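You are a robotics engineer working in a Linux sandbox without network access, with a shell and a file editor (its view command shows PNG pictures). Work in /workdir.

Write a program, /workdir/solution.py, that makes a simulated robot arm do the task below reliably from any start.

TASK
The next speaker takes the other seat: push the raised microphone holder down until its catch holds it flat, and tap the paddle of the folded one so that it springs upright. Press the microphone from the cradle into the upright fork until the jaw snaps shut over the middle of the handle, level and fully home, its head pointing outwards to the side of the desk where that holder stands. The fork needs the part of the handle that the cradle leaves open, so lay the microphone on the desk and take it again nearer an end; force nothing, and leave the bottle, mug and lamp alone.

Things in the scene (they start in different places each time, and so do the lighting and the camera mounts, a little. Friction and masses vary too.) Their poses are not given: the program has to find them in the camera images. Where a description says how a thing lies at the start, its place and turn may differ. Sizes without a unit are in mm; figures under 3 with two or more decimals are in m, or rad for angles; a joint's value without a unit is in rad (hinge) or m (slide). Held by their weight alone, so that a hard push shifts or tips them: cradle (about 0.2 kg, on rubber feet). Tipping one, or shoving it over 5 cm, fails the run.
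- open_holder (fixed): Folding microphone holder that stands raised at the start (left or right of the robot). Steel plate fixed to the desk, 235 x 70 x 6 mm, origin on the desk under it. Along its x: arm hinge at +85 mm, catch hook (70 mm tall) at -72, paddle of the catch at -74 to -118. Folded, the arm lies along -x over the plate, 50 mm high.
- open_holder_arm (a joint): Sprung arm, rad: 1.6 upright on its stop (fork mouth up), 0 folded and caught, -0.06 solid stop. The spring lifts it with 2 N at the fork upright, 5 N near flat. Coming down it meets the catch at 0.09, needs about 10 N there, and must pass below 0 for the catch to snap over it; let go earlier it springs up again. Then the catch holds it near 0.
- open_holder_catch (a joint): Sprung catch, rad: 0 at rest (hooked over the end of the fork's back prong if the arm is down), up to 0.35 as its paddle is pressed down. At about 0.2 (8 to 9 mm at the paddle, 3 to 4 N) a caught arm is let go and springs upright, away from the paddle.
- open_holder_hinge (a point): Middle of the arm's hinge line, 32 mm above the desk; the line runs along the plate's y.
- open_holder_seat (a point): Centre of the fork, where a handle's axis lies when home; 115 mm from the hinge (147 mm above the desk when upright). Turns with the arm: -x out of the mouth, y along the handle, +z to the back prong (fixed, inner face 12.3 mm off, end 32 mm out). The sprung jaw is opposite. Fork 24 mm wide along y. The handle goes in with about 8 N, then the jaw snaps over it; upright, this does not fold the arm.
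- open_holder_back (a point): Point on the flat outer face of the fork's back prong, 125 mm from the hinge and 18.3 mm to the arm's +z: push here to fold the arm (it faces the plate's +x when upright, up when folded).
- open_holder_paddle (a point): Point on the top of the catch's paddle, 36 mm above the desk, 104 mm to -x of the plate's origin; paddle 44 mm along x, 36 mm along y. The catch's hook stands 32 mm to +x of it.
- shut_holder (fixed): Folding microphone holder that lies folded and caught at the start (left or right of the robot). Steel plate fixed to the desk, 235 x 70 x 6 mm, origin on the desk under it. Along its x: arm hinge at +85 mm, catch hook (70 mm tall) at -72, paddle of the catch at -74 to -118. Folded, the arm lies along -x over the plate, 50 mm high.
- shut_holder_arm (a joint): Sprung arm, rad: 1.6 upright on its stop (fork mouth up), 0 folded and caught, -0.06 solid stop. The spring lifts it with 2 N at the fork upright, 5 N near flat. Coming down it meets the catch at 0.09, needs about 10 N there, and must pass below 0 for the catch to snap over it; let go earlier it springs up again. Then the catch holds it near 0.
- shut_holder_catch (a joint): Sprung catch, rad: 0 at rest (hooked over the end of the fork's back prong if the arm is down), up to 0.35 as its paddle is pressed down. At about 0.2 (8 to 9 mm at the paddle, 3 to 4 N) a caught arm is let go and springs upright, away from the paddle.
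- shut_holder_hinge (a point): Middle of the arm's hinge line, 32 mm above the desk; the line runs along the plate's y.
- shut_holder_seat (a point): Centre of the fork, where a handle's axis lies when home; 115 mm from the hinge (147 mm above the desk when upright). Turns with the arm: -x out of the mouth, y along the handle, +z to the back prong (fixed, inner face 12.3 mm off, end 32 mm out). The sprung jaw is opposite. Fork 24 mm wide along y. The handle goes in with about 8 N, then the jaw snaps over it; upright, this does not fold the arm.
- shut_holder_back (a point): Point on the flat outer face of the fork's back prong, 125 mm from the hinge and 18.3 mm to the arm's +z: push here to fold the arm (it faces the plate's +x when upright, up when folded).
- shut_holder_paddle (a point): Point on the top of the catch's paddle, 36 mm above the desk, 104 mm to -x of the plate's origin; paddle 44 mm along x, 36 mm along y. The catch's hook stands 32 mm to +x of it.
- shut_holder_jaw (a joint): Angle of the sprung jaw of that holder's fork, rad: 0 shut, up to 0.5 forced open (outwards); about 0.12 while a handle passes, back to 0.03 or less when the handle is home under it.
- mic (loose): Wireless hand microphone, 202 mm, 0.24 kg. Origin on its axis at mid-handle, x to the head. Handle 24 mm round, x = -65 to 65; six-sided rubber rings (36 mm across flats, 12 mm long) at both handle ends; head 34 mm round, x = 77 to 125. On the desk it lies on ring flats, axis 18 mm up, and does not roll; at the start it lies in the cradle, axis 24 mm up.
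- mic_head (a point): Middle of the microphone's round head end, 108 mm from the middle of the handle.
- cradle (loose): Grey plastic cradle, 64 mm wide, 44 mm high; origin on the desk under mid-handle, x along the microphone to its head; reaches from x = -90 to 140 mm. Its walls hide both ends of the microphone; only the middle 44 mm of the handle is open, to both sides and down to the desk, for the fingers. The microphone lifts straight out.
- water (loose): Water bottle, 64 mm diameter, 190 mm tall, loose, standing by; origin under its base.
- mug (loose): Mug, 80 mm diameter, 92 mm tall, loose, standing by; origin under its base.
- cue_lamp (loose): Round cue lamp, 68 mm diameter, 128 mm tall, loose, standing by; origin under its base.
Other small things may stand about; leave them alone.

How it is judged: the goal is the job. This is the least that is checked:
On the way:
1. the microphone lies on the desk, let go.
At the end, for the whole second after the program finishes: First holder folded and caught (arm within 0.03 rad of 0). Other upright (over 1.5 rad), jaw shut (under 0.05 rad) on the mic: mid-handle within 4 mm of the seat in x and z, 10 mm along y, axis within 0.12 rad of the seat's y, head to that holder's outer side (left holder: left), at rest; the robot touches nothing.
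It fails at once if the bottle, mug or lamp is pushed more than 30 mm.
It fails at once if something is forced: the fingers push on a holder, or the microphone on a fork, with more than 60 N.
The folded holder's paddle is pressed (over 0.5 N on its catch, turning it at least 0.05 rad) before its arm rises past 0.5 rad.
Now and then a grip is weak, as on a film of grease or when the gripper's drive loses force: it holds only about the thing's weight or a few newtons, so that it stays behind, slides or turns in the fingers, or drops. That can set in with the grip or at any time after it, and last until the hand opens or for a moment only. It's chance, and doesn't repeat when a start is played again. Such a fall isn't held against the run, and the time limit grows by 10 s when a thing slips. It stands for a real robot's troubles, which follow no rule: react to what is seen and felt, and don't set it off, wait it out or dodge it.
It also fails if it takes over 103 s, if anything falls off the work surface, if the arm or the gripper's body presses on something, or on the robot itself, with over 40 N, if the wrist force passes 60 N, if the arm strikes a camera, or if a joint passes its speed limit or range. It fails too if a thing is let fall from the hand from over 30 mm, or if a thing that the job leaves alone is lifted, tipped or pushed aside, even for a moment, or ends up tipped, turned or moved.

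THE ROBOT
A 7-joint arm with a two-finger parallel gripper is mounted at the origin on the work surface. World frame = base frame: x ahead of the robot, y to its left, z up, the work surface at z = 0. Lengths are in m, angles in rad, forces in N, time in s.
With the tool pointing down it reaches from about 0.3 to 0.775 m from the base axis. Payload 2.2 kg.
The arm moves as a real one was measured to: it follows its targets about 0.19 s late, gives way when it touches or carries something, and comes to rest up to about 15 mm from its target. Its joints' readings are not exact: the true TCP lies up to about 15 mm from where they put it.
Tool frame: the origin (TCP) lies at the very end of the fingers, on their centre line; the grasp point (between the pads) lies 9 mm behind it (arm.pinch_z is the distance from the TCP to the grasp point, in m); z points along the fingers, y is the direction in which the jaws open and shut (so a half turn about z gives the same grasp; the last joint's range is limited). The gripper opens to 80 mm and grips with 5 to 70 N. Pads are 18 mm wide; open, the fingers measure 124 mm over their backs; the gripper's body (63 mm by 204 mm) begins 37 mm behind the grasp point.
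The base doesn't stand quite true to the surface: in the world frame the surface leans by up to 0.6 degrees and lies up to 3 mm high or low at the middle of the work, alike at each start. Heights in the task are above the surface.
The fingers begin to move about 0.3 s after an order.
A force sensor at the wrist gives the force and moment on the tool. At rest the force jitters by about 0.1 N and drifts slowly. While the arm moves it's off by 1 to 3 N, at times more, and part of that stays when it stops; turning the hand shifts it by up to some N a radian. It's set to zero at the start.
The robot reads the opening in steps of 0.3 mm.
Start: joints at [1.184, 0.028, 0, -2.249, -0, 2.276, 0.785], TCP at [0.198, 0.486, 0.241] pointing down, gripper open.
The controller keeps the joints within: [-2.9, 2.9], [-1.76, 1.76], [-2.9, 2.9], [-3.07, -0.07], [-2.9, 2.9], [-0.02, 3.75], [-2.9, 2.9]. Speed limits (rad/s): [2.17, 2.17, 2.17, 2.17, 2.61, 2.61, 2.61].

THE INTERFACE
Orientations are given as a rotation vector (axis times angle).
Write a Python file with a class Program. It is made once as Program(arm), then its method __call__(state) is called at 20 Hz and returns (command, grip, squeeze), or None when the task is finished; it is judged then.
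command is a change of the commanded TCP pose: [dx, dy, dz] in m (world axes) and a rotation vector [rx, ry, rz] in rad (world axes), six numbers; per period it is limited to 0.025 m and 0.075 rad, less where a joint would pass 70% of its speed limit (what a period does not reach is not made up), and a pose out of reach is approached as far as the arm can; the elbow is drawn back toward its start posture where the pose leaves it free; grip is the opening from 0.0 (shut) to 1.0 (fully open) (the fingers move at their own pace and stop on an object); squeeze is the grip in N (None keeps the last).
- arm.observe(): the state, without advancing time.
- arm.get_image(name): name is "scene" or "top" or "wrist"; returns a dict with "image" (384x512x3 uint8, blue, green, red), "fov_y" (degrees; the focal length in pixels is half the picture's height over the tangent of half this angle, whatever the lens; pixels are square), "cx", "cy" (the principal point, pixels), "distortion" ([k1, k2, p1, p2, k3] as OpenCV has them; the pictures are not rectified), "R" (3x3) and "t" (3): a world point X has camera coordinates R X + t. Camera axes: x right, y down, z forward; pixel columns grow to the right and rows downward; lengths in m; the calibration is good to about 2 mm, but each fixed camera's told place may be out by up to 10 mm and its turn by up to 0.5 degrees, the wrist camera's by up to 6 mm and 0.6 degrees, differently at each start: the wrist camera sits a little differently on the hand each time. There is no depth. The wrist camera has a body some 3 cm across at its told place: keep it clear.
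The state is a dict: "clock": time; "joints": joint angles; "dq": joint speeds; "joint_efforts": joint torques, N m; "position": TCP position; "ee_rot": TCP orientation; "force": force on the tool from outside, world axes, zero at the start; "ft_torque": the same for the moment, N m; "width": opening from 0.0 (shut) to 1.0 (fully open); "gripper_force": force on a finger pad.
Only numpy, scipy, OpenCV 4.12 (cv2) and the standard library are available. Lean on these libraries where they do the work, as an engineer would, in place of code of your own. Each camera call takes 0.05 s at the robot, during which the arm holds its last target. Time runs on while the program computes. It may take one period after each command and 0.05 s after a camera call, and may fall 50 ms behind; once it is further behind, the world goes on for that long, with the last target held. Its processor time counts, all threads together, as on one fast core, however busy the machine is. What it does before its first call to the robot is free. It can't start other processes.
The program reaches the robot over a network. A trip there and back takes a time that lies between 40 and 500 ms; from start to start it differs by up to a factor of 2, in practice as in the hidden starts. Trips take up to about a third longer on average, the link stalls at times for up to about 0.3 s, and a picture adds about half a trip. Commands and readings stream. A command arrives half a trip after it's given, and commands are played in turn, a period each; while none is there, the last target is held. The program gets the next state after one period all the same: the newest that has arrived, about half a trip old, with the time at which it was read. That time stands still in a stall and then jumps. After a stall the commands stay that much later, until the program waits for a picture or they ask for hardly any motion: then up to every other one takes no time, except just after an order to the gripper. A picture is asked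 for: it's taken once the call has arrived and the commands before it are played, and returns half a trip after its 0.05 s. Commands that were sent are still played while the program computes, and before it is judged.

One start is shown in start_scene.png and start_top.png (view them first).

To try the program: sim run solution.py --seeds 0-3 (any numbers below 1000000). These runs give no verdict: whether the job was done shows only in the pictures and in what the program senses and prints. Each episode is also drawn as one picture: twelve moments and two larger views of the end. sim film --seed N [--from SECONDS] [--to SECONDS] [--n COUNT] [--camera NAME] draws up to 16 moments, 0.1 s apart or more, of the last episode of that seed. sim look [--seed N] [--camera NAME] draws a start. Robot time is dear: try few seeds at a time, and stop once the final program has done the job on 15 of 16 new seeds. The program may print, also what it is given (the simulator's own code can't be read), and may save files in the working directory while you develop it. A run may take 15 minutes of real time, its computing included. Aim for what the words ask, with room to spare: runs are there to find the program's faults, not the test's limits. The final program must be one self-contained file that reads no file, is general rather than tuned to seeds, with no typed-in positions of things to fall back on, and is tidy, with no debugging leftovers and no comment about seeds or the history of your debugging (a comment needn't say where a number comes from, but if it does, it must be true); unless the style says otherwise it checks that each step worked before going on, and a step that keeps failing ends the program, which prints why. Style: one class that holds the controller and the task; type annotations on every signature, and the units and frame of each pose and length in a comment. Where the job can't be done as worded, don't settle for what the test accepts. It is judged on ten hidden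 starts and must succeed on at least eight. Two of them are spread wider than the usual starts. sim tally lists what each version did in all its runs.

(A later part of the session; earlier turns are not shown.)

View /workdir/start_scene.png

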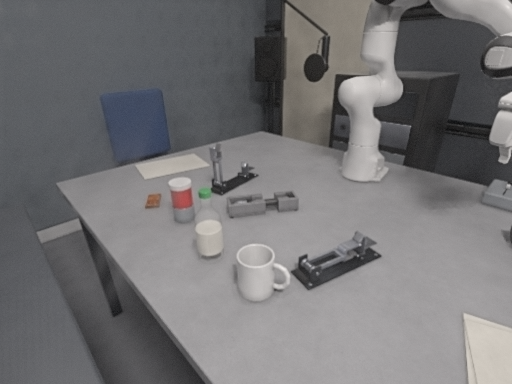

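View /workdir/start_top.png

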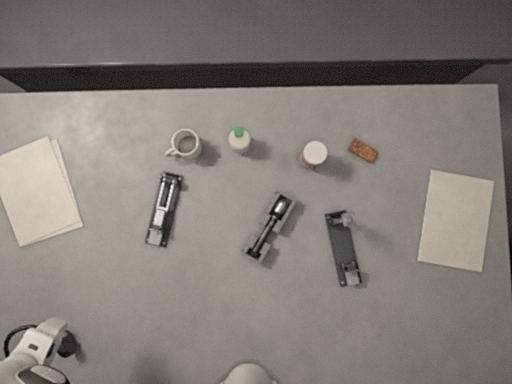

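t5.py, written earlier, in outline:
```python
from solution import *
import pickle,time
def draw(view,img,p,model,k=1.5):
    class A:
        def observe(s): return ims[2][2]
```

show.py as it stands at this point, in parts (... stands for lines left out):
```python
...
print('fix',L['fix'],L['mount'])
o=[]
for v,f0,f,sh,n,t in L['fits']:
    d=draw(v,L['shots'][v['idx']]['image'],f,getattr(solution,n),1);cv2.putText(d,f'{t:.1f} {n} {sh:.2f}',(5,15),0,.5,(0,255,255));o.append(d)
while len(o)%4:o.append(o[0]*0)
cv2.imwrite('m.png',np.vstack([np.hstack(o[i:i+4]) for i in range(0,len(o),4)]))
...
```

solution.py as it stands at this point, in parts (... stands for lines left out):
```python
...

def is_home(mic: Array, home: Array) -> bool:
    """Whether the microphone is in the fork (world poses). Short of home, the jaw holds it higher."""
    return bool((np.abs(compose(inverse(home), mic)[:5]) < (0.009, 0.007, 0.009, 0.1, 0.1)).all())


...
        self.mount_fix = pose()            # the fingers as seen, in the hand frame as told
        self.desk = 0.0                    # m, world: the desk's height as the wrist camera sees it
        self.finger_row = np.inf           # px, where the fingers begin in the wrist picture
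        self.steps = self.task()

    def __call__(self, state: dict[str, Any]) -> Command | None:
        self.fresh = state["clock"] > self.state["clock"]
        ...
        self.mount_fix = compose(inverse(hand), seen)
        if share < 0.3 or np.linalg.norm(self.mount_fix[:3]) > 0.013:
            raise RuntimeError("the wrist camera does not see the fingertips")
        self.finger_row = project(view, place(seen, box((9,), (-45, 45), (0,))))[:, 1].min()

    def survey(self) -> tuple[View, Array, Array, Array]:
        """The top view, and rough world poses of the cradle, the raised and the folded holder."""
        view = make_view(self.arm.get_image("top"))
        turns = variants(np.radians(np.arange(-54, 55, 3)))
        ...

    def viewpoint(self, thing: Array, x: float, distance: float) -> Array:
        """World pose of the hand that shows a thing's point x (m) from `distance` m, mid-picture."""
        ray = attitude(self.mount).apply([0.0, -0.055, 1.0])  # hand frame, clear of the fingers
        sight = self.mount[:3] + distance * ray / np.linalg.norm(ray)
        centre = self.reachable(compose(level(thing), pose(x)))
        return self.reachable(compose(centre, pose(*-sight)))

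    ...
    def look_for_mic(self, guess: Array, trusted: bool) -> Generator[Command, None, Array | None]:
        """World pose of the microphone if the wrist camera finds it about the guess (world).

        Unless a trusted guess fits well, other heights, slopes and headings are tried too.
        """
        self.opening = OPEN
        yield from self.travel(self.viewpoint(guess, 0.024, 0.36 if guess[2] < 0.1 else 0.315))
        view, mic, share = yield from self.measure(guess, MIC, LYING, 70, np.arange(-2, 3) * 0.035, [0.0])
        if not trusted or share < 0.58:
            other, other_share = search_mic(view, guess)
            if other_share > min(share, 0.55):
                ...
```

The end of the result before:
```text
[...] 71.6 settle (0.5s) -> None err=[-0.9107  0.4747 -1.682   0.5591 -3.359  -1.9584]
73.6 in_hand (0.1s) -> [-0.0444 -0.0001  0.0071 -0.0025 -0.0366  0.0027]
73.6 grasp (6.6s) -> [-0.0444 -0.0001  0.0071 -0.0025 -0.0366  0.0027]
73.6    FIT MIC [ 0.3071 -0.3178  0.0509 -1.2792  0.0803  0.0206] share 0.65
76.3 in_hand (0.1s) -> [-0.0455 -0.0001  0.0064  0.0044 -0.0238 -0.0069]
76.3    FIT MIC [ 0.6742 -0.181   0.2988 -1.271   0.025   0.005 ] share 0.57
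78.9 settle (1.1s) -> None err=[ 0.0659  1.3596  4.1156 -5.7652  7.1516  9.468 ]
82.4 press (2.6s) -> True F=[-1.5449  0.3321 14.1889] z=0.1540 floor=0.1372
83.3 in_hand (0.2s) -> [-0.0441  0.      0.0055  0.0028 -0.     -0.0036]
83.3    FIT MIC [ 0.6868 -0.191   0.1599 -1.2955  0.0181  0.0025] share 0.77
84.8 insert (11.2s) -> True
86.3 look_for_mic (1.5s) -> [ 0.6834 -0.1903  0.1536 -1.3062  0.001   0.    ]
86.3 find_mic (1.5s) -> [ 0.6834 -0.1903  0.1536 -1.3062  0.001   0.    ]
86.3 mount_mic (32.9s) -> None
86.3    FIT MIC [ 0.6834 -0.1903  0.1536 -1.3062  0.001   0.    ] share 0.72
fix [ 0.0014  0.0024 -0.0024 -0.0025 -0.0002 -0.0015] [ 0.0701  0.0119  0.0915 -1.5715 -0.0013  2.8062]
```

```bash
cd /workdir && cat > t16.py <<'P'
from t5 import *
import solution
L=pickle.load(open('d/s28.pkl','rb'));o=[]
for v,f0,f,sh,n,t in L['fits']:
    if t>50 and n in('MIC','FORK') and not (57<t<58 or 68<t<69 and sh<.6):
        d=draw(v,L['shots'][v['idx']]['image'],f,getattr(solution,n),1.3)[:,150:600].copy();cv2.putText(d,f'{t:.1f} {n} {sh:.2f}',(5,15),0,.5,(0,255,255));o.append(d)
while len(o)%4:o.append(o[0]*0)
cv2.imwrite('m.png',np.vstack([np.hstack(o[i:i+4]) for i in range(0,len(o),4)]))
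P
python3 show.py 28 75 87 >/dev/null; python3 t16.py
```

View /workdir/m.png

View /workdir/m2.png

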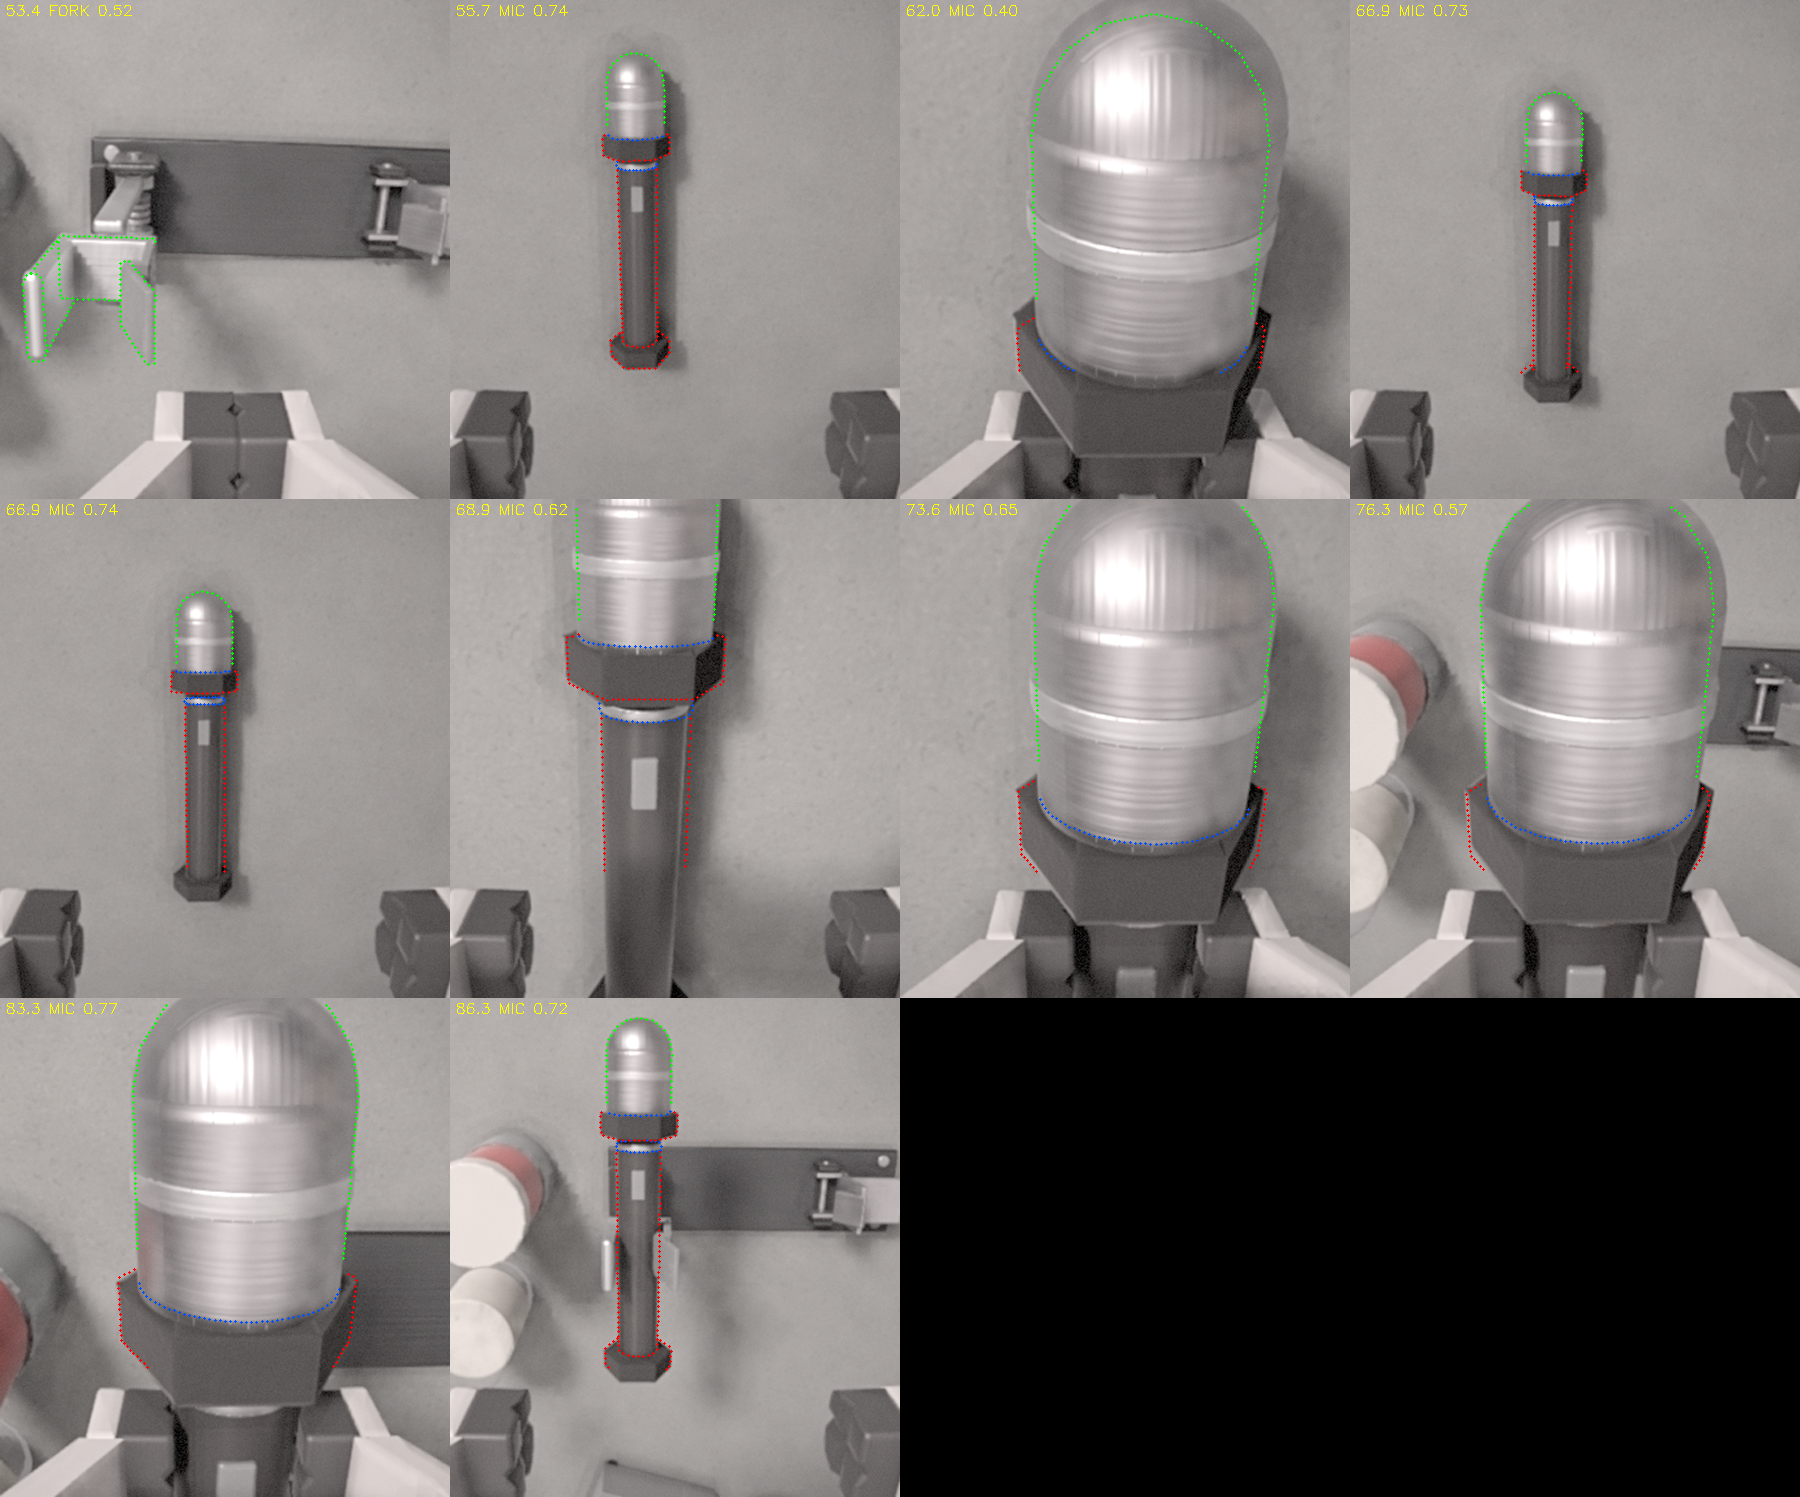

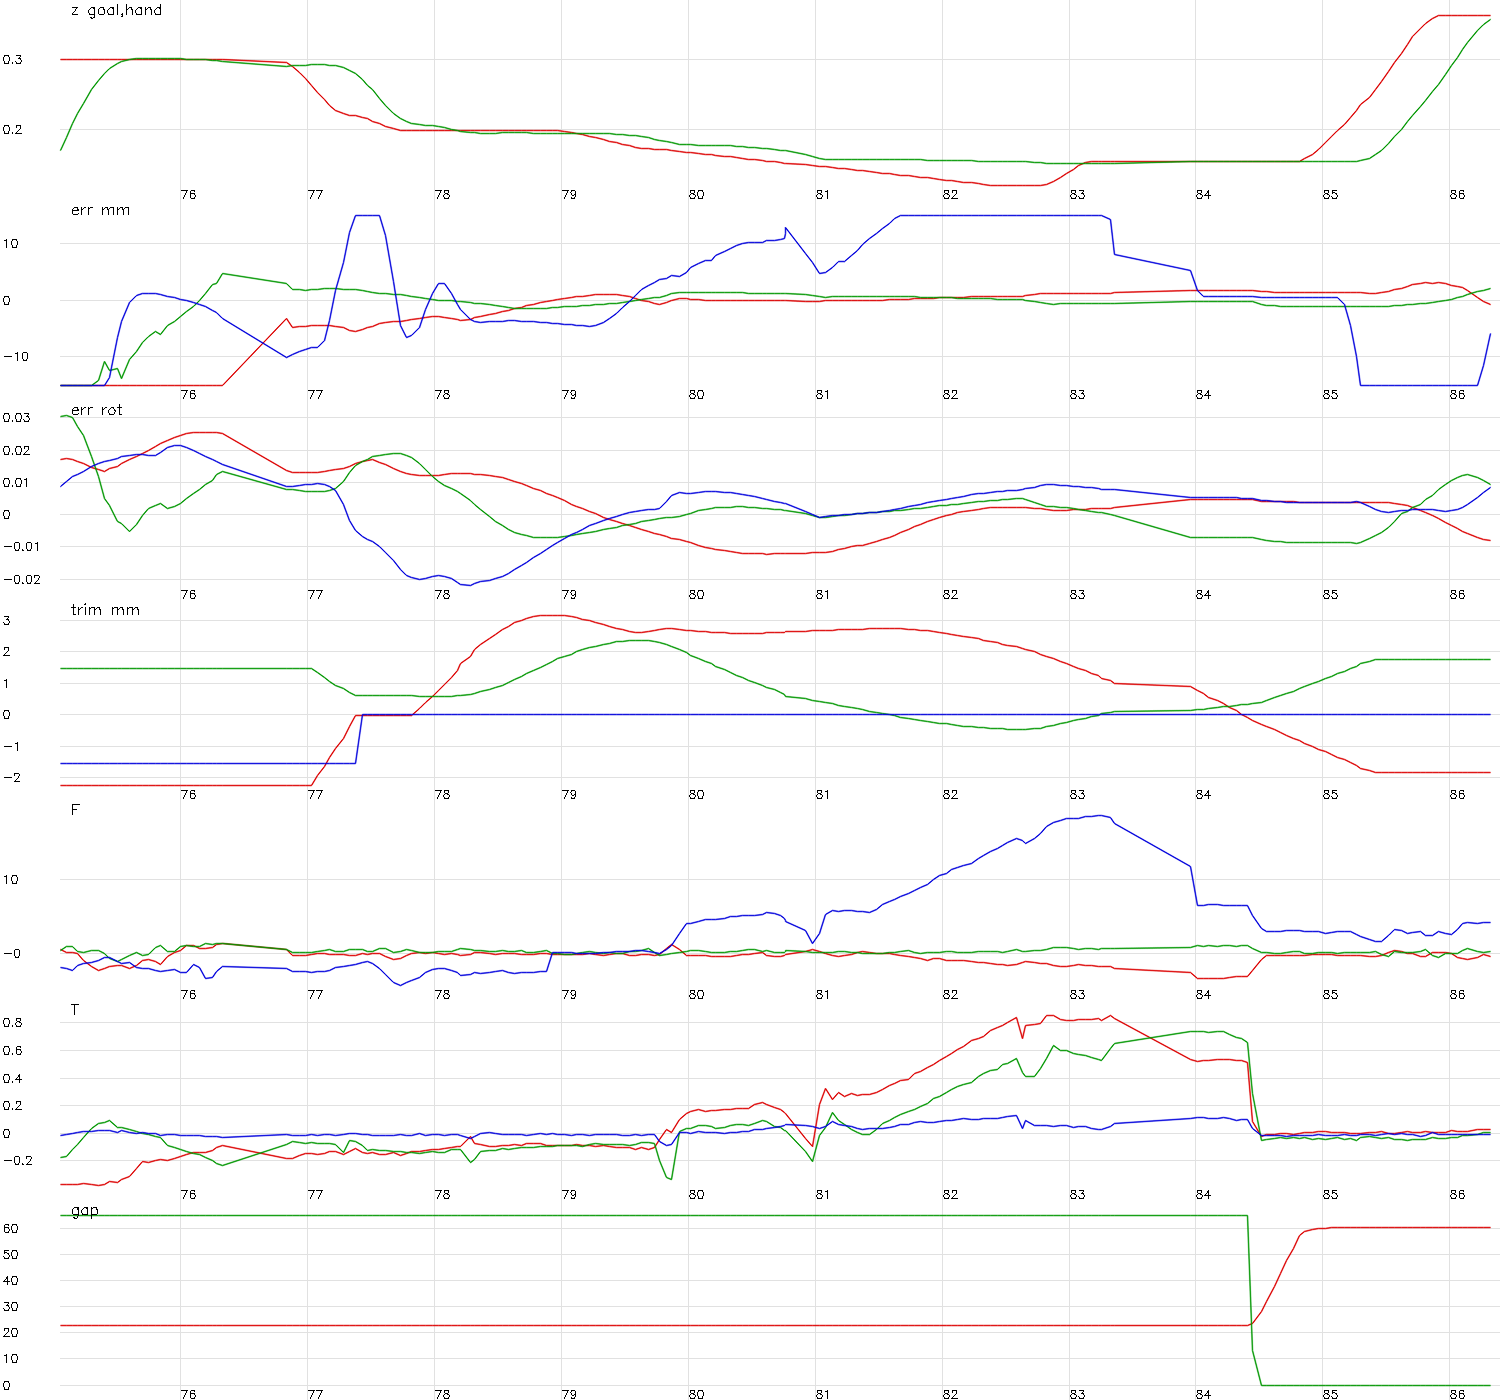

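```bash
cd /workdir && python3 - <<'P'
s=open('solution.py').read()
def rep(a,b):
    global s
    assert s.count(a)==1,(a,s.count(a))
    s=s.replace(a,b)
rep('''        ray = attitude(self.mount).apply([0.0, -0.055, 1.0])  # hand frame, clear of the fingers
        sight = self.mount[:3] + distance * ray / np.linalg.norm(ray)
''','''        sight = self.mount[:3] + distance * self.aim  # m, hand frame
''')
rep('''[:, 1].min()
''','''[:, 1].min()
        ray = np.array([0.0, (0.54 * self.finger_row - view["centre"][1]) / view["focal"], 1.0])  # camera axes
        self.aim = attitude(self.mount).apply(ray / np.linalg.norm(ray))
''')
rep('''        self.steps = self.task()
''','''        self.aim = np.zeros(3)             # hand frame, line of sight through the picture's free part
        self.steps = self.task()
''')
rep("0.36 if guess[2] < 0.1 else 0.315","0.38 if guess[2] < 0.1 else 0.32")
rep("if not trusted or share < 0.58:","if share < (0.55 if trusted else 0.68):")
rep("Unless a trusted guess fits well, other heights, slopes and headings are tried too.","Unless the guess fits well, other heights, slopes and headings are tried too.\n        A trusted guess need fit less well.")
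rep("(0.009, 0.007, 0.009, 0.1, 0.1)","(0.009, 0.007, 0.011, 0.1, 0.1)")
open('solution.py','w').write(s)
P
sed -n 402,720p solution.py; awk 'length>112{print FNR": "length}' solution.py; python3 -m pyflakes solution.py
```

```bash
cd /workdir && sed -n 720,1000p solution.py
```

```text


# ---------------------------------------------------------------- the robot

SAFE_Z = 0.22         # m, world: TCP height at which the hand clears everything
CARRY_Z = 0.18        # m, world: TCP height at which even a dangling microphone clears folded holders
HIGH_Z = 0.3          # m, world: the same for an upright holder
DANGLE = 0.121        # m, from either grip to the end that sinks if the microphone turns in it
MID_GRIP = pose(x=0.003, z=-0.011)  # the hand in the microphone's frame, at mid-handle
END_GRIP = pose(x=0.044, z=-0.01)  # the same near the head, where the hand clears the fork
OPEN = 0.06           # m, between the pads
FIRM, SLACK = 65.0, 10.0  # N, squeeze
FRICTION = np.array([0.012, 0.012, 0.012, 0.04, 0.04, 0.04])  # m, rad: the hand may rest this far off
ATTEMPTS = 3


def high_end(grip: Array) -> float:
    """The end that rises when the microphone turns in a weak grip: 1 for the head, -1 for the tail."""
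    return 1.0 if grip is END_GRIP else -1.0


class Program:
    """The controller and the task. Each step is a generator that yields one command a period."""

    def __init__(self, arm: Any) -> None:
        self.arm = arm
        self.state = arm.observe()
        self.fresh = False                 # whether the last state was a new one
        self.lean = np.zeros(3)            # rad, true hand against read: radial, tangential, up
        self.goal = self.hand()            # world pose where the hand should be
        self.sent = self.goal.copy()       # world pose commanded so far, as the joints read it
        self.trim = np.zeros(6)            # m and rad, added to the goal against friction and sag
        self.trail = deque([self.goal] * 18, maxlen=18)  # recent goals
        self.forces = deque([np.zeros(3)], maxlen=8)     # recent readings, N, world axes
        self.tare = np.zeros(3)            # N, world axes
        self.opening, self.squeeze = FULL_OPENING, FIRM  # m, N
        self.last_held = self.goal[:3]     # m, world: where the TCP last had the handle
        self.mount = pose()                # wrist camera in the hand frame, as told
        self.mount_fix = pose()            # the fingers as seen, in the hand frame as told
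        self.desk = 0.0                    # m, world: the desk's height as the wrist camera sees it
        self.finger_row = np.inf           # px, where the fingers begin in the wrist picture
        self.aim = np.zeros(3)             # hand frame, line of sight through the picture's free part
        self.steps = self.task()

    def __call__(self, state: dict[str, Any]) -> Command | None:
        self.fresh = state["clock"] > self.state["clock"]
        self.state = state
        self.forces.append(np.array(state["force"]))
        if self.holding() and state["gripper_force"] > 0.2:
            self.last_held = np.array(state["position"])
        try:
            return next(self.steps, None)
        except RuntimeError as reason:
            self.report(f"stopped, because {reason}")
            return None

    def report(self, news: str) -> None:
        print(f"{self.state['clock']:.1f} s: {news}")

    # ------------------------------------------------------------ sensing

    def leaned(self, hand: Array, sign: float = 1.0) -> Array:
        """The true world pose of the hand from the read one, or with sign -1 the reverse.

        The lean is measured high above the desk and fades towards it, as the forearm steepens.
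        """
        bearing, fade = np.arctan2(hand[1], hand[0]), min(1.0, 0.2 + hand[2] / 0.25)
        lean = Rotation.from_rotvec(sign * fade * Rotation.from_euler("z", bearing).apply(self.lean))
        return as_pose(hand[:3], lean * attitude(hand), hand[3])

    def hand(self) -> Array:
        """World pose of the hand, with its yaw counted within the last joint's range."""
        origin = np.array(self.state["position"])
        turn = Rotation.from_rotvec(self.state["ee_rot"]) * FLIP
        return self.leaned(as_pose(origin, turn, np.arctan2(origin[1], origin[0]) + np.pi / 4))

    def force(self) -> Array:
        """Force on the hand (N, world axes) since the last tare, lightly smoothed."""
        return np.mean(list(self.forces)[-2:], axis=0) - self.tare

    def zero_force(self) -> None:
        self.tare = np.mean(self.forces, axis=0)

    def gap(self) -> float:
        """Distance between the pads (m)."""
        return self.state["width"] * FULL_OPENING

    def holding(self) -> bool:
        """Whether the pads are a handle's width apart."""
        return 0.019 < self.gap() < 0.029

    def wrist_view(self) -> View:
        """A wrist picture with the corrected camera pose, and the hand's world pose at the time."""
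        view = make_view(self.arm.get_image("wrist"))
        hand = compose(camera_pose(view), inverse(self.mount))
        view["hand"] = self.leaned(as_pose(hand[:3], attitude(hand), self.goal[3]))
        camera = compose(compose(view["hand"], inverse(self.mount_fix)), self.mount)
        view["eye"], view["rot"] = camera[:3], attitude(camera).as_matrix().T
        view["limit"][1] = self.finger_row - 6
        return view

    def calibrate_mount(self) -> None:
        """Correct the wrist camera's mount from where it sees the open fingertips."""
        view, hand = make_view(self.arm.get_image("wrist")), self.hand()
        self.mount = compose(inverse(hand), camera_pose(view))
        seen, _ = sweep(view, hand, FINGERTIPS, (40, 40), blur=2.5)
        seen, share = refine(view, seen, FINGERTIPS, np.array([0.004] * 3 + [0.005] * 3), (10, 5, 3))
        self.mount_fix = compose(inverse(hand), seen)
        if share < 0.3 or np.linalg.norm(self.mount_fix[:3]) > 0.013:
            raise RuntimeError("the wrist camera does not see the fingertips")
        self.finger_row = project(view, place(seen, box((9,), (-45, 45), (0,))))[:, 1].min()
        ray = np.array([0.0, (0.54 * self.finger_row - view["centre"][1]) / view["focal"], 1.0])  # camera axes
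        self.aim = attitude(self.mount).apply(ray / np.linalg.norm(ray))

    def survey(self) -> tuple[View, Array, Array, Array]:
        """The top view, and rough world poses of the cradle, the raised and the folded holder."""
        view = make_view(self.arm.get_image("top"))
        turns = variants(np.radians(np.arange(-54, 55, 3)))
        metre = view["focal"] / view["eye"][2]  # px per m on the desk
        reach = (int(0.3 * metre), int(0.22 * metre))
        cradle, score = sweep(view, pose(0.5), CRADLE, reach, turns, 0.3)
        found = [sweep(view, pose(0.5, cradle[1] + side * 0.37), PLATE_RIM, reach, turns, 0.3)
                 for side in (-1, 1)]
        holders, scores = zip(*found)
        if min(score, *scores) < 0.15:
            raise RuntimeError("the top camera does not show the cradle and both holders")
        raised, folded = (holders[k] for k in np.argsort([rail_contrast(view, h) for h in holders]))
        return view, cradle, raised, folded

    # ------------------------------------------------------------ motion

    def tick(self, goal: Array, trim_height: bool = False) -> Generator[Command, None, None]:
        """Command one period. At low speed, the hand's distance from its recent path is trimmed away."""
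        self.goal = goal
        self.trail.append(goal)
        scale = np.array([1, 1, 1, 0.2, 0.2, 0.2])  # m per m and per rad
        if self.fresh and np.linalg.norm((self.trail[0] - self.trail[-6]) * scale) < 0.06:
            errors = np.array(self.trail)[:-5] - self.hand()
            error = errors[np.linalg.norm(errors * scale, axis=1).argmin()]
            error[2] *= trim_height
            self.trim = self.trim + 1.3 * PERIOD * np.clip(error, -0.02 / scale, 0.02 / scale)
        step = self.leaned(goal + self.trim, -1.0) - self.sent
        target = self.sent + step / max(1.0, np.linalg.norm(step[:3]) / 0.024, np.linalg.norm(step[3:]) / 0.072)
        turn = attitude(target) * attitude(self.sent).inv()
        change, self.sent = np.r_[target[:3] - self.sent[:3], turn.as_rotvec()], target
        yield change, self.opening / FULL_OPENING, self.squeeze

    def retrim(self, change: Array) -> None:
        """Shift part of the command (m, rad) from the goal to the trim; the next move then applies it."""
        self.trim, self.goal = self.trim + change, self.goal - change
        self.trail = deque([goal - change for goal in self.trail], maxlen=self.trail.maxlen)

    def hold(self, duration: float) -> Generator[Command, None, None]:
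        for _ in range(round(duration / PERIOD)):
            yield from self.tick(self.goal)

    def settle(self, tolerance: float, patience: float, height: bool = True) -> Generator[Command, None, None]:
        """Wait, up to `patience` s, until the hand rests within the tolerance (m) of its goal.

        Without `height`, the hand may rest higher or lower.
        """
        allowed = np.array([tolerance, tolerance, 0.0025 if height else np.inf, *[10 * tolerance] * 3])
        errors = deque(maxlen=4)
        for _ in range(round(patience / PERIOD)):
            if self.fresh:
                errors.append(self.goal - self.hand())
            if len(errors) == 4 and (np.abs(errors) < allowed).all() and np.ptp(errors, axis=0)[2] < 0.001:
                return
            yield from self.tick(self.goal, trim_height=height and self.force()[2] < 4.0)

    def move(self, *waypoints: Array, speed: float = 0.25,
             limit: float = 25.0) -> Generator[Command, None, bool]:
        """Move through world poses at a mean speed (m/s), rounding the corners.

        Returns False, having backed off, if the force rises past the limit (N).
        """
        start, limit = self.goal, max(limit, np.linalg.norm(self.force()) + 5.0)
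        path = np.vstack([start, *waypoints])
        legs = np.diff(path, axis=0)
        lengths = np.linalg.norm(legs[:, :3], axis=1)
        swings = np.diff(np.arctan2(path[:, 1], path[:, 0]))  # rad, about the base
        durations = np.maximum.reduce([lengths / speed, 2.2 * np.sqrt(lengths), np.abs(swings) / 0.6,
                                       np.abs(legs[:, 3] - swings) / 0.95, np.abs(legs[:, 3:]).max(1) / 0.88,
                                       np.full(len(legs), PERIOD)])
        overlaps = 0.35 * np.minimum(durations[:-1], durations[1:])
        begins = np.r_[0, np.cumsum(durations[:-1] - overlaps)]
        for k in range(int(np.ceil((begins[-1] + durations[-1]) / PERIOD))):
            if np.linalg.norm(self.force()) > limit:
                for goal in list(self.trail)[::-1]:
                    yield from self.tick(goal)
                return False
            phase = np.clip(((k + 1) * PERIOD - begins) / durations, 0, 1)
            yield from self.tick(start + (0.5 - 0.5 * np.cos(np.pi * phase)) @ legs)
        return True

    def go(self, *waypoints: Array, speed: float = 0.25) -> Generator[Command, None, None]:
        """A move through what should be free space."""
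        if not (yield from self.move(*waypoints, speed=speed)):
            raise RuntimeError("the hand ran into something")

    def travel(self, goal: Array) -> Generator[Command, None, None]:
        """Go to a world pose, crossing the desk at a safe height."""
        up, over = ([at_height(end, SAFE_Z)] if end[2] < SAFE_Z - 0.01 else [] for end in (self.goal, goal))
        yield from self.go(*up, *over, goal)

    def press(self, floor: float, limit: float, speed: float) -> Generator[Command, None, bool]:
        """Go down at a speed (m/s) to a force limit (N; True) or a TCP height (m, world; False)."""
        while self.force()[2] < limit and np.linalg.norm(self.force()) < 30.0:
            if self.hand()[2] < floor or self.goal[2] < floor - 0.06:
                return False
            yield from self.tick(self.goal - pose(z=speed * PERIOD * self.fresh))
        return True

    def rise(self, z: float) -> Generator[Command, None, None]:
        """Come up out of a contact to a TCP height (m, world)."""
        yield from self.move(at_height(self.goal, z), limit=np.inf)

    def fingers(self, opening: float) -> Generator[Command, None, None]:
        """Move the fingers to an opening (m) and wait until they stop."""
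        self.opening, self.squeeze = opening, FIRM
        before, gaps = self.gap(), deque(maxlen=3)
        for _ in range(50):
            yield from self.tick(self.goal)
            if self.fresh:
                gaps.append(self.gap())
            stopped = len(gaps) == 3 and np.ptp(gaps) < 0.0005 and abs(self.gap() - before) > 0.002
            if stopped or abs(self.gap() - opening) < 0.003:
                return

    def reachable(self, hand: Array) -> Array:
        """The world pose with its yaw brought into the last joint's range."""
        middle = np.arctan2(hand[1], hand[0]) + np.pi / 4
        hand = as_pose(hand[:3], attitude(hand), middle)
        hand[3] = np.clip(hand[3], middle - 2.8, middle + 2.8)
        return hand

    # ------------------------------------------------------------ looking

    def viewpoint(self, thing: Array, x: float, distance: float) -> Array:
        """World pose of the hand that shows a thing's point x (m) from `distance` m, mid-picture."""
        sight = self.mount[:3] + distance * self.aim  # m, hand frame
        centre = self.reachable(compose(level(thing), pose(x)))
        return self.reachable(compose(centre, pose(*-sight)))

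    def measure(self, guess: Array, model: list[Part], spread: Array, reach: int, yaws: Sequence[float],
                heights: Sequence[float]) -> Generator[Command, None, tuple[View, Array, float]]:
        """Let the arm stop and fit a model within `reach` px of a guess: view, world pose, quality.

        yaws (rad) and heights (m) are the changes to the guess (world) that are tried.
        """
        yield from self.hold(0.25)
        view = self.wrist_view()
        error = self.goal - view["hand"]  # beyond what friction explains, commands were cut short
        self.retrim(error - np.clip(error, -FRICTION, FRICTION))
        starts = [sweep(view, guess, model, (reach, reach), variants(yaws, [z]))[0] for z in heights]
        fits = [refine(view, start, model, spread, (5, 3, 2)) for start in starts]
        return view, *max(fits, key=itemgetter(1))

    def locate(self, name: str, guess: Array, model: list[Part], x: float, distance: float,
               heights: Sequence[float] = (-0.004, 0.0, 0.004)) -> Generator[Command, None, tuple[View, Array]]:
        """Look at the point x (m) of a thing on the desk from `distance` m: the view and its world pose.

        heights (m) are the offsets from the desk's supposed height that are tried.
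        """
        guess = at_height(guess, self.desk)
        for attempt in range(ATTEMPTS):
            yield from self.travel(self.viewpoint(guess, x - 0.015 * attempt, distance + 0.015 * attempt))
            yaws = np.arange(-2 - 2 * attempt, 3 + 2 * attempt) * 0.025
            reach = 55 + 15 * attempt  # px
            view, found, share = yield from self.measure(guess, model, STANDING, reach, yaws, heights)
            if share > 0.5:
                return view, level(found)
            self.report(f"the {name} is not clear in the wrist picture")
        raise RuntimeError(f"the wrist camera does not find the {name}")

    def calibrate_lean(self, holder: Array) -> Generator[Command, None, Array]:
        """Find the hand's lean from how the raised holder seems to shift between two looks.

        Also notes the desk's height. Returns the holder's corrected world pose.
        """
        heights = np.arange(-2, 3) * 0.004
        high, seen_high = yield from self.locate("raised holder", holder, RAISED, -0.025, 0.48, heights)
        self.desk = seen_high[2]
        low, seen_low = yield from self.locate("raised holder", seen_high, RAISED, -0.003, 0.36, [0.0])
        bearing = np.arctan2(low["hand"][1], low["hand"][0])
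        drift = Rotation.from_euler("z", -bearing).apply(seen_low[:3] - seen_high[:3])  # m, radial first
        lean = np.array([drift[1], -drift[0], 0.0]) / (high["hand"][2] - low["hand"][2])
        if np.linalg.norm(lean) > 0.12:
            raise RuntimeError("two looks at the raised holder disagree")
        self.lean = lean
        self.goal = self.leaned(self.goal)
        return level(compose(self.leaned(low["hand"]), compose(inverse(low["hand"]), seen_low)))

    # ------------------------------------------------------------ the holders

    def fold(self, holder: Array) -> Generator[Command, None, None]:
        """Push the raised arm down along its arc with the shut fingertips until the catch holds it."""
        def pushing(angle: float) -> Array:
            """World pose of the hand whose rear fingertip edge lies on the back of the fork."""
            outward = np.array([-np.cos(angle), 0, np.sin(angle)])
            normal = np.array([np.sin(angle), 0, np.cos(angle)])
            return compose(holder, pose(*(HINGE + 0.128 * outward + BACK_FACE * normal + (0.009, 0, 0))))

        for attempt in range(ATTEMPTS):
            yield from self.travel(compose(pushing(UPRIGHT), pose(x=0.018)))
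            yield from self.hold(0.3)
            self.zero_force()
            free_trim = self.trim
            yield from self.move(pushing(UPRIGHT), speed=0.06)
            for angle in np.arange(UPRIGHT, 0.15, -0.55 * PERIOD):
                if np.linalg.norm(self.force()) > 25.0:
                    raise RuntimeError("the raised holder does not give way")
                yield from self.tick(pushing(angle))
            yield from self.move(at_height(pushing(0.0), self.goal[2]))
            yield from self.press(pushing(-0.15)[2], 16.0 + 3 * attempt, 0.03)
            yield from self.hold(0.2)
            yield from self.rise(0.1)
            self.retrim(free_trim - self.trim)
            yield from self.travel(compose(holder, pose(0.03, 0.0, SAFE_Z)))
```

```text
            yield from self.travel(compose(holder, pose(0.03, 0.0, SAFE_Z)))
            yield from self.hold(0.1)
            if rail_contrast(self.wrist_view(), holder) > RAILS:
                return
            self.report("the holder has sprung up again")
        raise RuntimeError("the catch does not hold the raised holder down")

    def release(self, holder: Array, side: float) -> Generator[Command, None, Array]:
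        """Tap the folded holder's paddle; returns the world pose of the microphone when it is home."""
        self.opening = 0.0
        _, holder = yield from self.locate("folded holder", holder, PLATE, 0.0, 0.4)
        # The hand is turned and kept to the paddle's far end, so that the springing arm passes
        # beside the camera and in front of the gripper's body.
        above = compose(holder, pose(-0.112, 0.003, PADDLE_Z + 0.025, 0.55))
        for attempt in range(ATTEMPTS):
            yield from self.go(at_height(above, 0.16), above)
            yield from self.settle(0.003, 1.5)
            self.zero_force()
            free_trim = self.trim
            yield from self.press(holder[2] + PADDLE_Z - 0.002 - 0.005 * attempt, 7.0 + 2 * attempt, 0.03)
            yield from self.hold(0.15)
            yield from self.rise(0.09)
            self.retrim(free_trim - self.trim)
            yield from self.travel(compose(holder, pose(0.05, side * 0.005, 0.245, side * np.pi / 2)))
            view, found, share = yield from self.measure(holder, RAISED, STANDING, 30, (-0.02, 0, 0.02), [0.0])
            found = found if share > 0.5 else holder
            if rail_contrast(view, found) < RAILS:
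                return compose(find_seat(view, found), pose(yaw=side * np.pi / 2))
            self.report("the catch has not let go")
        raise RuntimeError("the folded holder does not spring up")

    # ------------------------------------------------------------ the microphone

    def look_for_mic(self, guess: Array, trusted: bool) -> Generator[Command, None, Array | None]:
        """World pose of the microphone if the wrist camera finds it about the guess (world).

        Unless the guess fits well, other heights, slopes and headings are tried too.
        A trusted guess need fit less well.
        """
        self.opening = OPEN
        yield from self.travel(self.viewpoint(guess, 0.024, 0.38 if guess[2] < 0.1 else 0.32))
        view, mic, share = yield from self.measure(guess, MIC, LYING, 70, np.arange(-2, 3) * 0.035, [0.0])
        if share < (0.55 if trusted else 0.68):
            other, other_share = search_mic(view, guess)
            if other_share > min(share, 0.55):
                mic, share = other, other_share
        return mic if share > 0.52 else None

    def find_mic(self, guess: Array | None, trusted: bool) -> Generator[Command, None, Array]:
        """World pose of the microphone: near the guess, or else wherever the top camera shows it."""
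        mic = None if guess is None else (yield from self.look_for_mic(guess, trusted))
        aside = -np.sign(self.goal[1]) or 1.0
        for bearing in (1.1 * aside, -1.1 * aside):
            if mic is not None:
                break
            self.opening = OPEN
            yield from self.travel(pose(0.45 * np.cos(bearing), 0.45 * np.sin(bearing), 0.28,
                                        np.clip(self.goal[3], bearing - 1.5, bearing + 2.5)))
            view = make_view(self.arm.get_image("top"))
            metre = view["focal"] / view["eye"][2]  # px per m on the desk
            reach, turns = (int(0.62 * metre), int(0.3 * metre)), variants(np.radians(np.arange(0, 360, 6)))
            guess, score = sweep(view, pose(0.5, 0.0, MIC_ON_DESK), MIC_AFAR, reach, turns, 0.3)
            if score > 0.4:
                mic = yield from self.look_for_mic(guess, trusted=False)
        if mic is None:
            raise RuntimeError("the microphone is nowhere to be seen")
        return mic

    def in_hand(self, grip: Array) -> Generator[Command, None, Array | None]:
        """The microphone's pose in the hand frame, or None if it has slid or turned from this grip."""
        yield from self.hold(0.15)
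        if not self.holding():
            self.report("the handle is no longer between the pads")
            return None
        view = self.wrist_view()
        heights = variants(heights=np.arange(-0.006, 0.01, 0.003))
        mic, _ = sweep(view, compose(view["hand"], inverse(grip)), MIC, (14, 45), heights, 2.0)
        mic, share = refine(view, mic, MIC, IN_HAND)
        held = compose(inverse(view["hand"]), mic)
        ring_height = place(held, np.array([0.071, 0.0, 0.0]))[2]  # m above the fingertips
        steady = abs(held[0] + grip[0]) < 0.012 and 0.002 < ring_height < 0.025 and abs(held[4]) < 0.09
        if steady and share > (0.56 if grip is END_GRIP else 0.4):
            return held
        self.report("the microphone has slid or turned in the fingers")
        return None

    def grasp(self, mic: Array, grip: Array, cradled: bool = False) -> Generator[Command, None, Array | None]:
        """Take the microphone (world pose) and lift it a little; its pose in the hand, or None.

        The cradle's dark slot looks like a nearer handle, so there the microphone's given height
        is kept, and the grip is judged by the fingers' gap alone.
        """
        self.opening = OPEN
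        yield from self.travel(self.reachable(compose(unrolled(mic), grip)) + pose(z=0.06))
        heights = [0.0] if cradled else [-0.006, -0.002, 0.002, 0.006]
        _, near, share = yield from self.measure(mic, MIC, NEAR, 35, [0.0], heights)
        near = at_height(near, mic[2]) if cradled else near
        hand = self.reachable(compose(unrolled(near if share > 0.45 else mic), grip))
        hand[2] = max(hand[2], self.desk + 0.004)
        yield from self.hold(0.2)
        self.zero_force()
        self.retrim(pose(z=self.goal[2] - self.hand()[2] - 0.002))  # friction stops a descent short
        if not (yield from self.move(hand, speed=0.045, limit=8.0)):
            return None
        yield from self.settle(0.002, 1.2)
        yield from self.fingers(0.0)
        if self.holding():
            inward = -0.005 * hand[:2] / np.linalg.norm(hand[:2])  # m: the arm creeps outwards as it lifts
            yield from self.move(hand + pose(*inward, 0.035), speed=0.06)
            yield from self.hold(0.1)
            held = inverse(grip) if cradled else (yield from self.in_hand(grip))
            if held is not None:
                return held
        if self.holding():
            self.zero_force()
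            yield from self.set_down(hand[2], grip, 0.03)
        else:
            yield from self.fingers(OPEN)
        return None

    def set_down(self, z: float, grip: Array, speed: float) -> Generator[Command, None, None]:
        """Lower the microphone (m/s) until it rests, expected at TCP height z (m, world), and let go.

        If one end touches first, the grip is eased and the hand swings down about that end.
        """
        yield from self.press(z - 0.015, 3.0, speed)
        start = at_height(self.goal, self.hand()[2])
        excess = min(start[2] - z, 0.95 * DANGLE)
        if excess > 0.012:
            self.squeeze = SLACK
            yield from self.hold(0.3)
            slope = np.arcsin(excess / DANGLE)
            for angle in np.arange(slope, 0.08, -0.4 * PERIOD):
                if np.linalg.norm(self.force()) > 20.0:
                    break
                ahead, up = DANGLE * (np.cos(angle) - np.cos(slope)), DANGLE * np.sin(angle) - excess
                yield from self.tick(compose(start, pose(x=high_end(grip) * ahead, z=up)))
            yield from self.hold(0.3)
            yield from self.press(z - 0.015, 7.0, 0.02)
        yield from self.rise(self.hand()[2] + 0.003)
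        yield from self.fingers(OPEN)

    def lay(self, spot: Array, grip: Array, *via: Array) -> Generator[Command, None, Array | None]:
        """Carry the microphone, held in this grip, via world poses to the spot (world) and lay it down.

        Returns its world pose, or None if it fell on the way.
        """
        hand = self.reachable(compose(spot, grip))
        yield from self.go(*via, at_height(hand, via[-1][2]))
        steady = (yield from self.in_hand(grip)) is not None
        if not self.holding():
            return None
        above = pose(z=0.028) if steady else pose(x=-0.025 * high_end(grip), z=DANGLE + 0.01)
        yield from self.move(compose(hand, above), limit=12.0)
        yield from self.hold(0.4)
        self.zero_force()
        yield from self.set_down(hand[2], grip, 0.022 if steady else 0.035)
        return at_height(level(compose(self.hand(), inverse(grip))), spot[2])

    def insert(self, home: Array, held: Array) -> Generator[Command, None, bool]:
        """Press the microphone into the fork and let go (True), or else keep it and lift it clear.

        home is its world pose in the fork, held its pose in the hand frame.
        """
        def hand_for(lift: float, shy: float) -> Array:
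            """World pose of the hand with the handle `lift` m above the seat, `shy` m towards the jaw."""
            return compose(compose(home, pose(y=np.sign(home[3]) * shy, z=lift)), inverse(unrolled(held)))

        yield from self.go(at_height(self.goal, HIGH_Z), at_height(hand_for(0.0, 0.002), HIGH_Z), speed=0.3)
        held = yield from self.in_hand(END_GRIP)
        if held is None:
            return False
        yield from self.go(hand_for(0.075, 0.002))
        self.retrim(pose(z=-self.trim[2]))
        yield from self.go(hand_for(0.054, 0.002), speed=0.05)
        yield from self.settle(0.0015, 2.0, height=False)
        self.zero_force()
        yield from self.move(hand_for(0.026, 0.001), speed=0.03)
        bottomed = yield from self.press(hand_for(-0.007, 0.0)[2], 14.0, 0.02)
        yield from self.hold(0.4)
        bottomed = bottomed or self.force()[2] > 6.0
        yield from self.rise(self.hand()[2] + 0.002)
        held_now = yield from self.in_hand(END_GRIP)
        seated = bottomed and held_now is not None and is_home(compose(self.hand(), held_now), home)
        if not seated and (yield from self.move(hand_for(0.08, 0.0), speed=0.06, limit=12.0)):
            return False
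        yield from self.fingers(OPEN)  # also when the lift is resisted: then the jaw has it
        return True

    # ------------------------------------------------------------ the job

    def unload_cradle(self, cradle: Array, spot: Array) -> Generator[Command, None, Array]:
        """Lay the microphone from the cradle on the spot; returns where it lies (world poses)."""
        mic = cradle
        for _ in range(ATTEMPTS + 1):
            cradled = np.linalg.norm(mic[:2] - cradle[:2]) < 0.04
            if cradled:
                self.opening = OPEN
                _, cradle = yield from self.locate("cradle", cradle, CRADLE, 0.025, 0.4)
                mic = cradle + pose(z=MIC_IN_CRADLE)
            elif mic[2] < self.desk + MIC_ON_DESK + 0.008 and abs(mic[4]) < 0.04:
                return mic  # it fell, and lies flat on the desk
            held = yield from self.grasp(mic, MID_GRIP, cradled)
            if held is not None:
                # Drawing back first keeps the head away from what stands beyond the cradle.
                up = at_height(self.goal, CARRY_Z)
                back = compose(up, pose(x=-np.clip(np.hypot(*up[:2]) - 0.4, 0.0, 0.1) * cradled))
                laid = yield from self.lay(spot, MID_GRIP, up, back)
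                if laid is not None:
                    return laid
            self.report("the microphone did not reach its place on the desk")
            left_behind = held is not None and np.linalg.norm(self.last_held[:2] - cradle[:2]) < 0.03
            mic = cradle if left_behind else (yield from self.find_mic(None, trusted=False))
        raise RuntimeError("the microphone does not come out of the cradle")

    def mount_mic(self, mic: Array, home: Array, spot: Array) -> Generator[Command, None, None]:
        """Take the microphone near its head and clip it in, until it is seen at home (world poses)."""
        mic = yield from self.find_mic(mic, trusted=True)
        for _ in range(ATTEMPTS + 1):
            held = yield from self.grasp(mic, END_GRIP)
            clipped = held is not None and (yield from self.insert(home, held))
            if clipped:
                mic = home
            elif held is not None:
                up = at_height(self.goal, HIGH_Z)
                mic = (yield from self.lay(spot, END_GRIP, up)) if self.holding() else None
            mic = yield from self.find_mic(mic, trusted=clipped)
            if is_home(mic, home):
                offset = np.round(1000 * compose(inverse(home), mic)[:3], 1)  # mm, microphone frame
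                self.report(f"mid-handle is seen {offset} mm (along, across, up) from the seat")
                return
            self.report("the microphone is not in the fork")
        raise RuntimeError("the microphone does not go home in the fork")

    def task(self) -> Generator[Command, None, None]:
        """The folded holder is raised only once the cradle is empty: its arm would be in the hand's way."""
        self.calibrate_mount()
        top, cradle, raised, folded = self.survey()
        side = np.sign(folded[1] - raised[1])
        spot = free_spot(top, cradle, compose(folded, SEAT + pose(yaw=side * np.pi / 2)))
        self.opening = 0.0
        raised = yield from self.calibrate_lean(raised)
        spot[2] += self.desk
        yield from self.fold(raised)
        mic = yield from self.unload_cradle(cradle, spot)
        home = yield from self.release(folded, side)
        yield from self.mount_mic(mic, home, spot)
        self.report("done")
```

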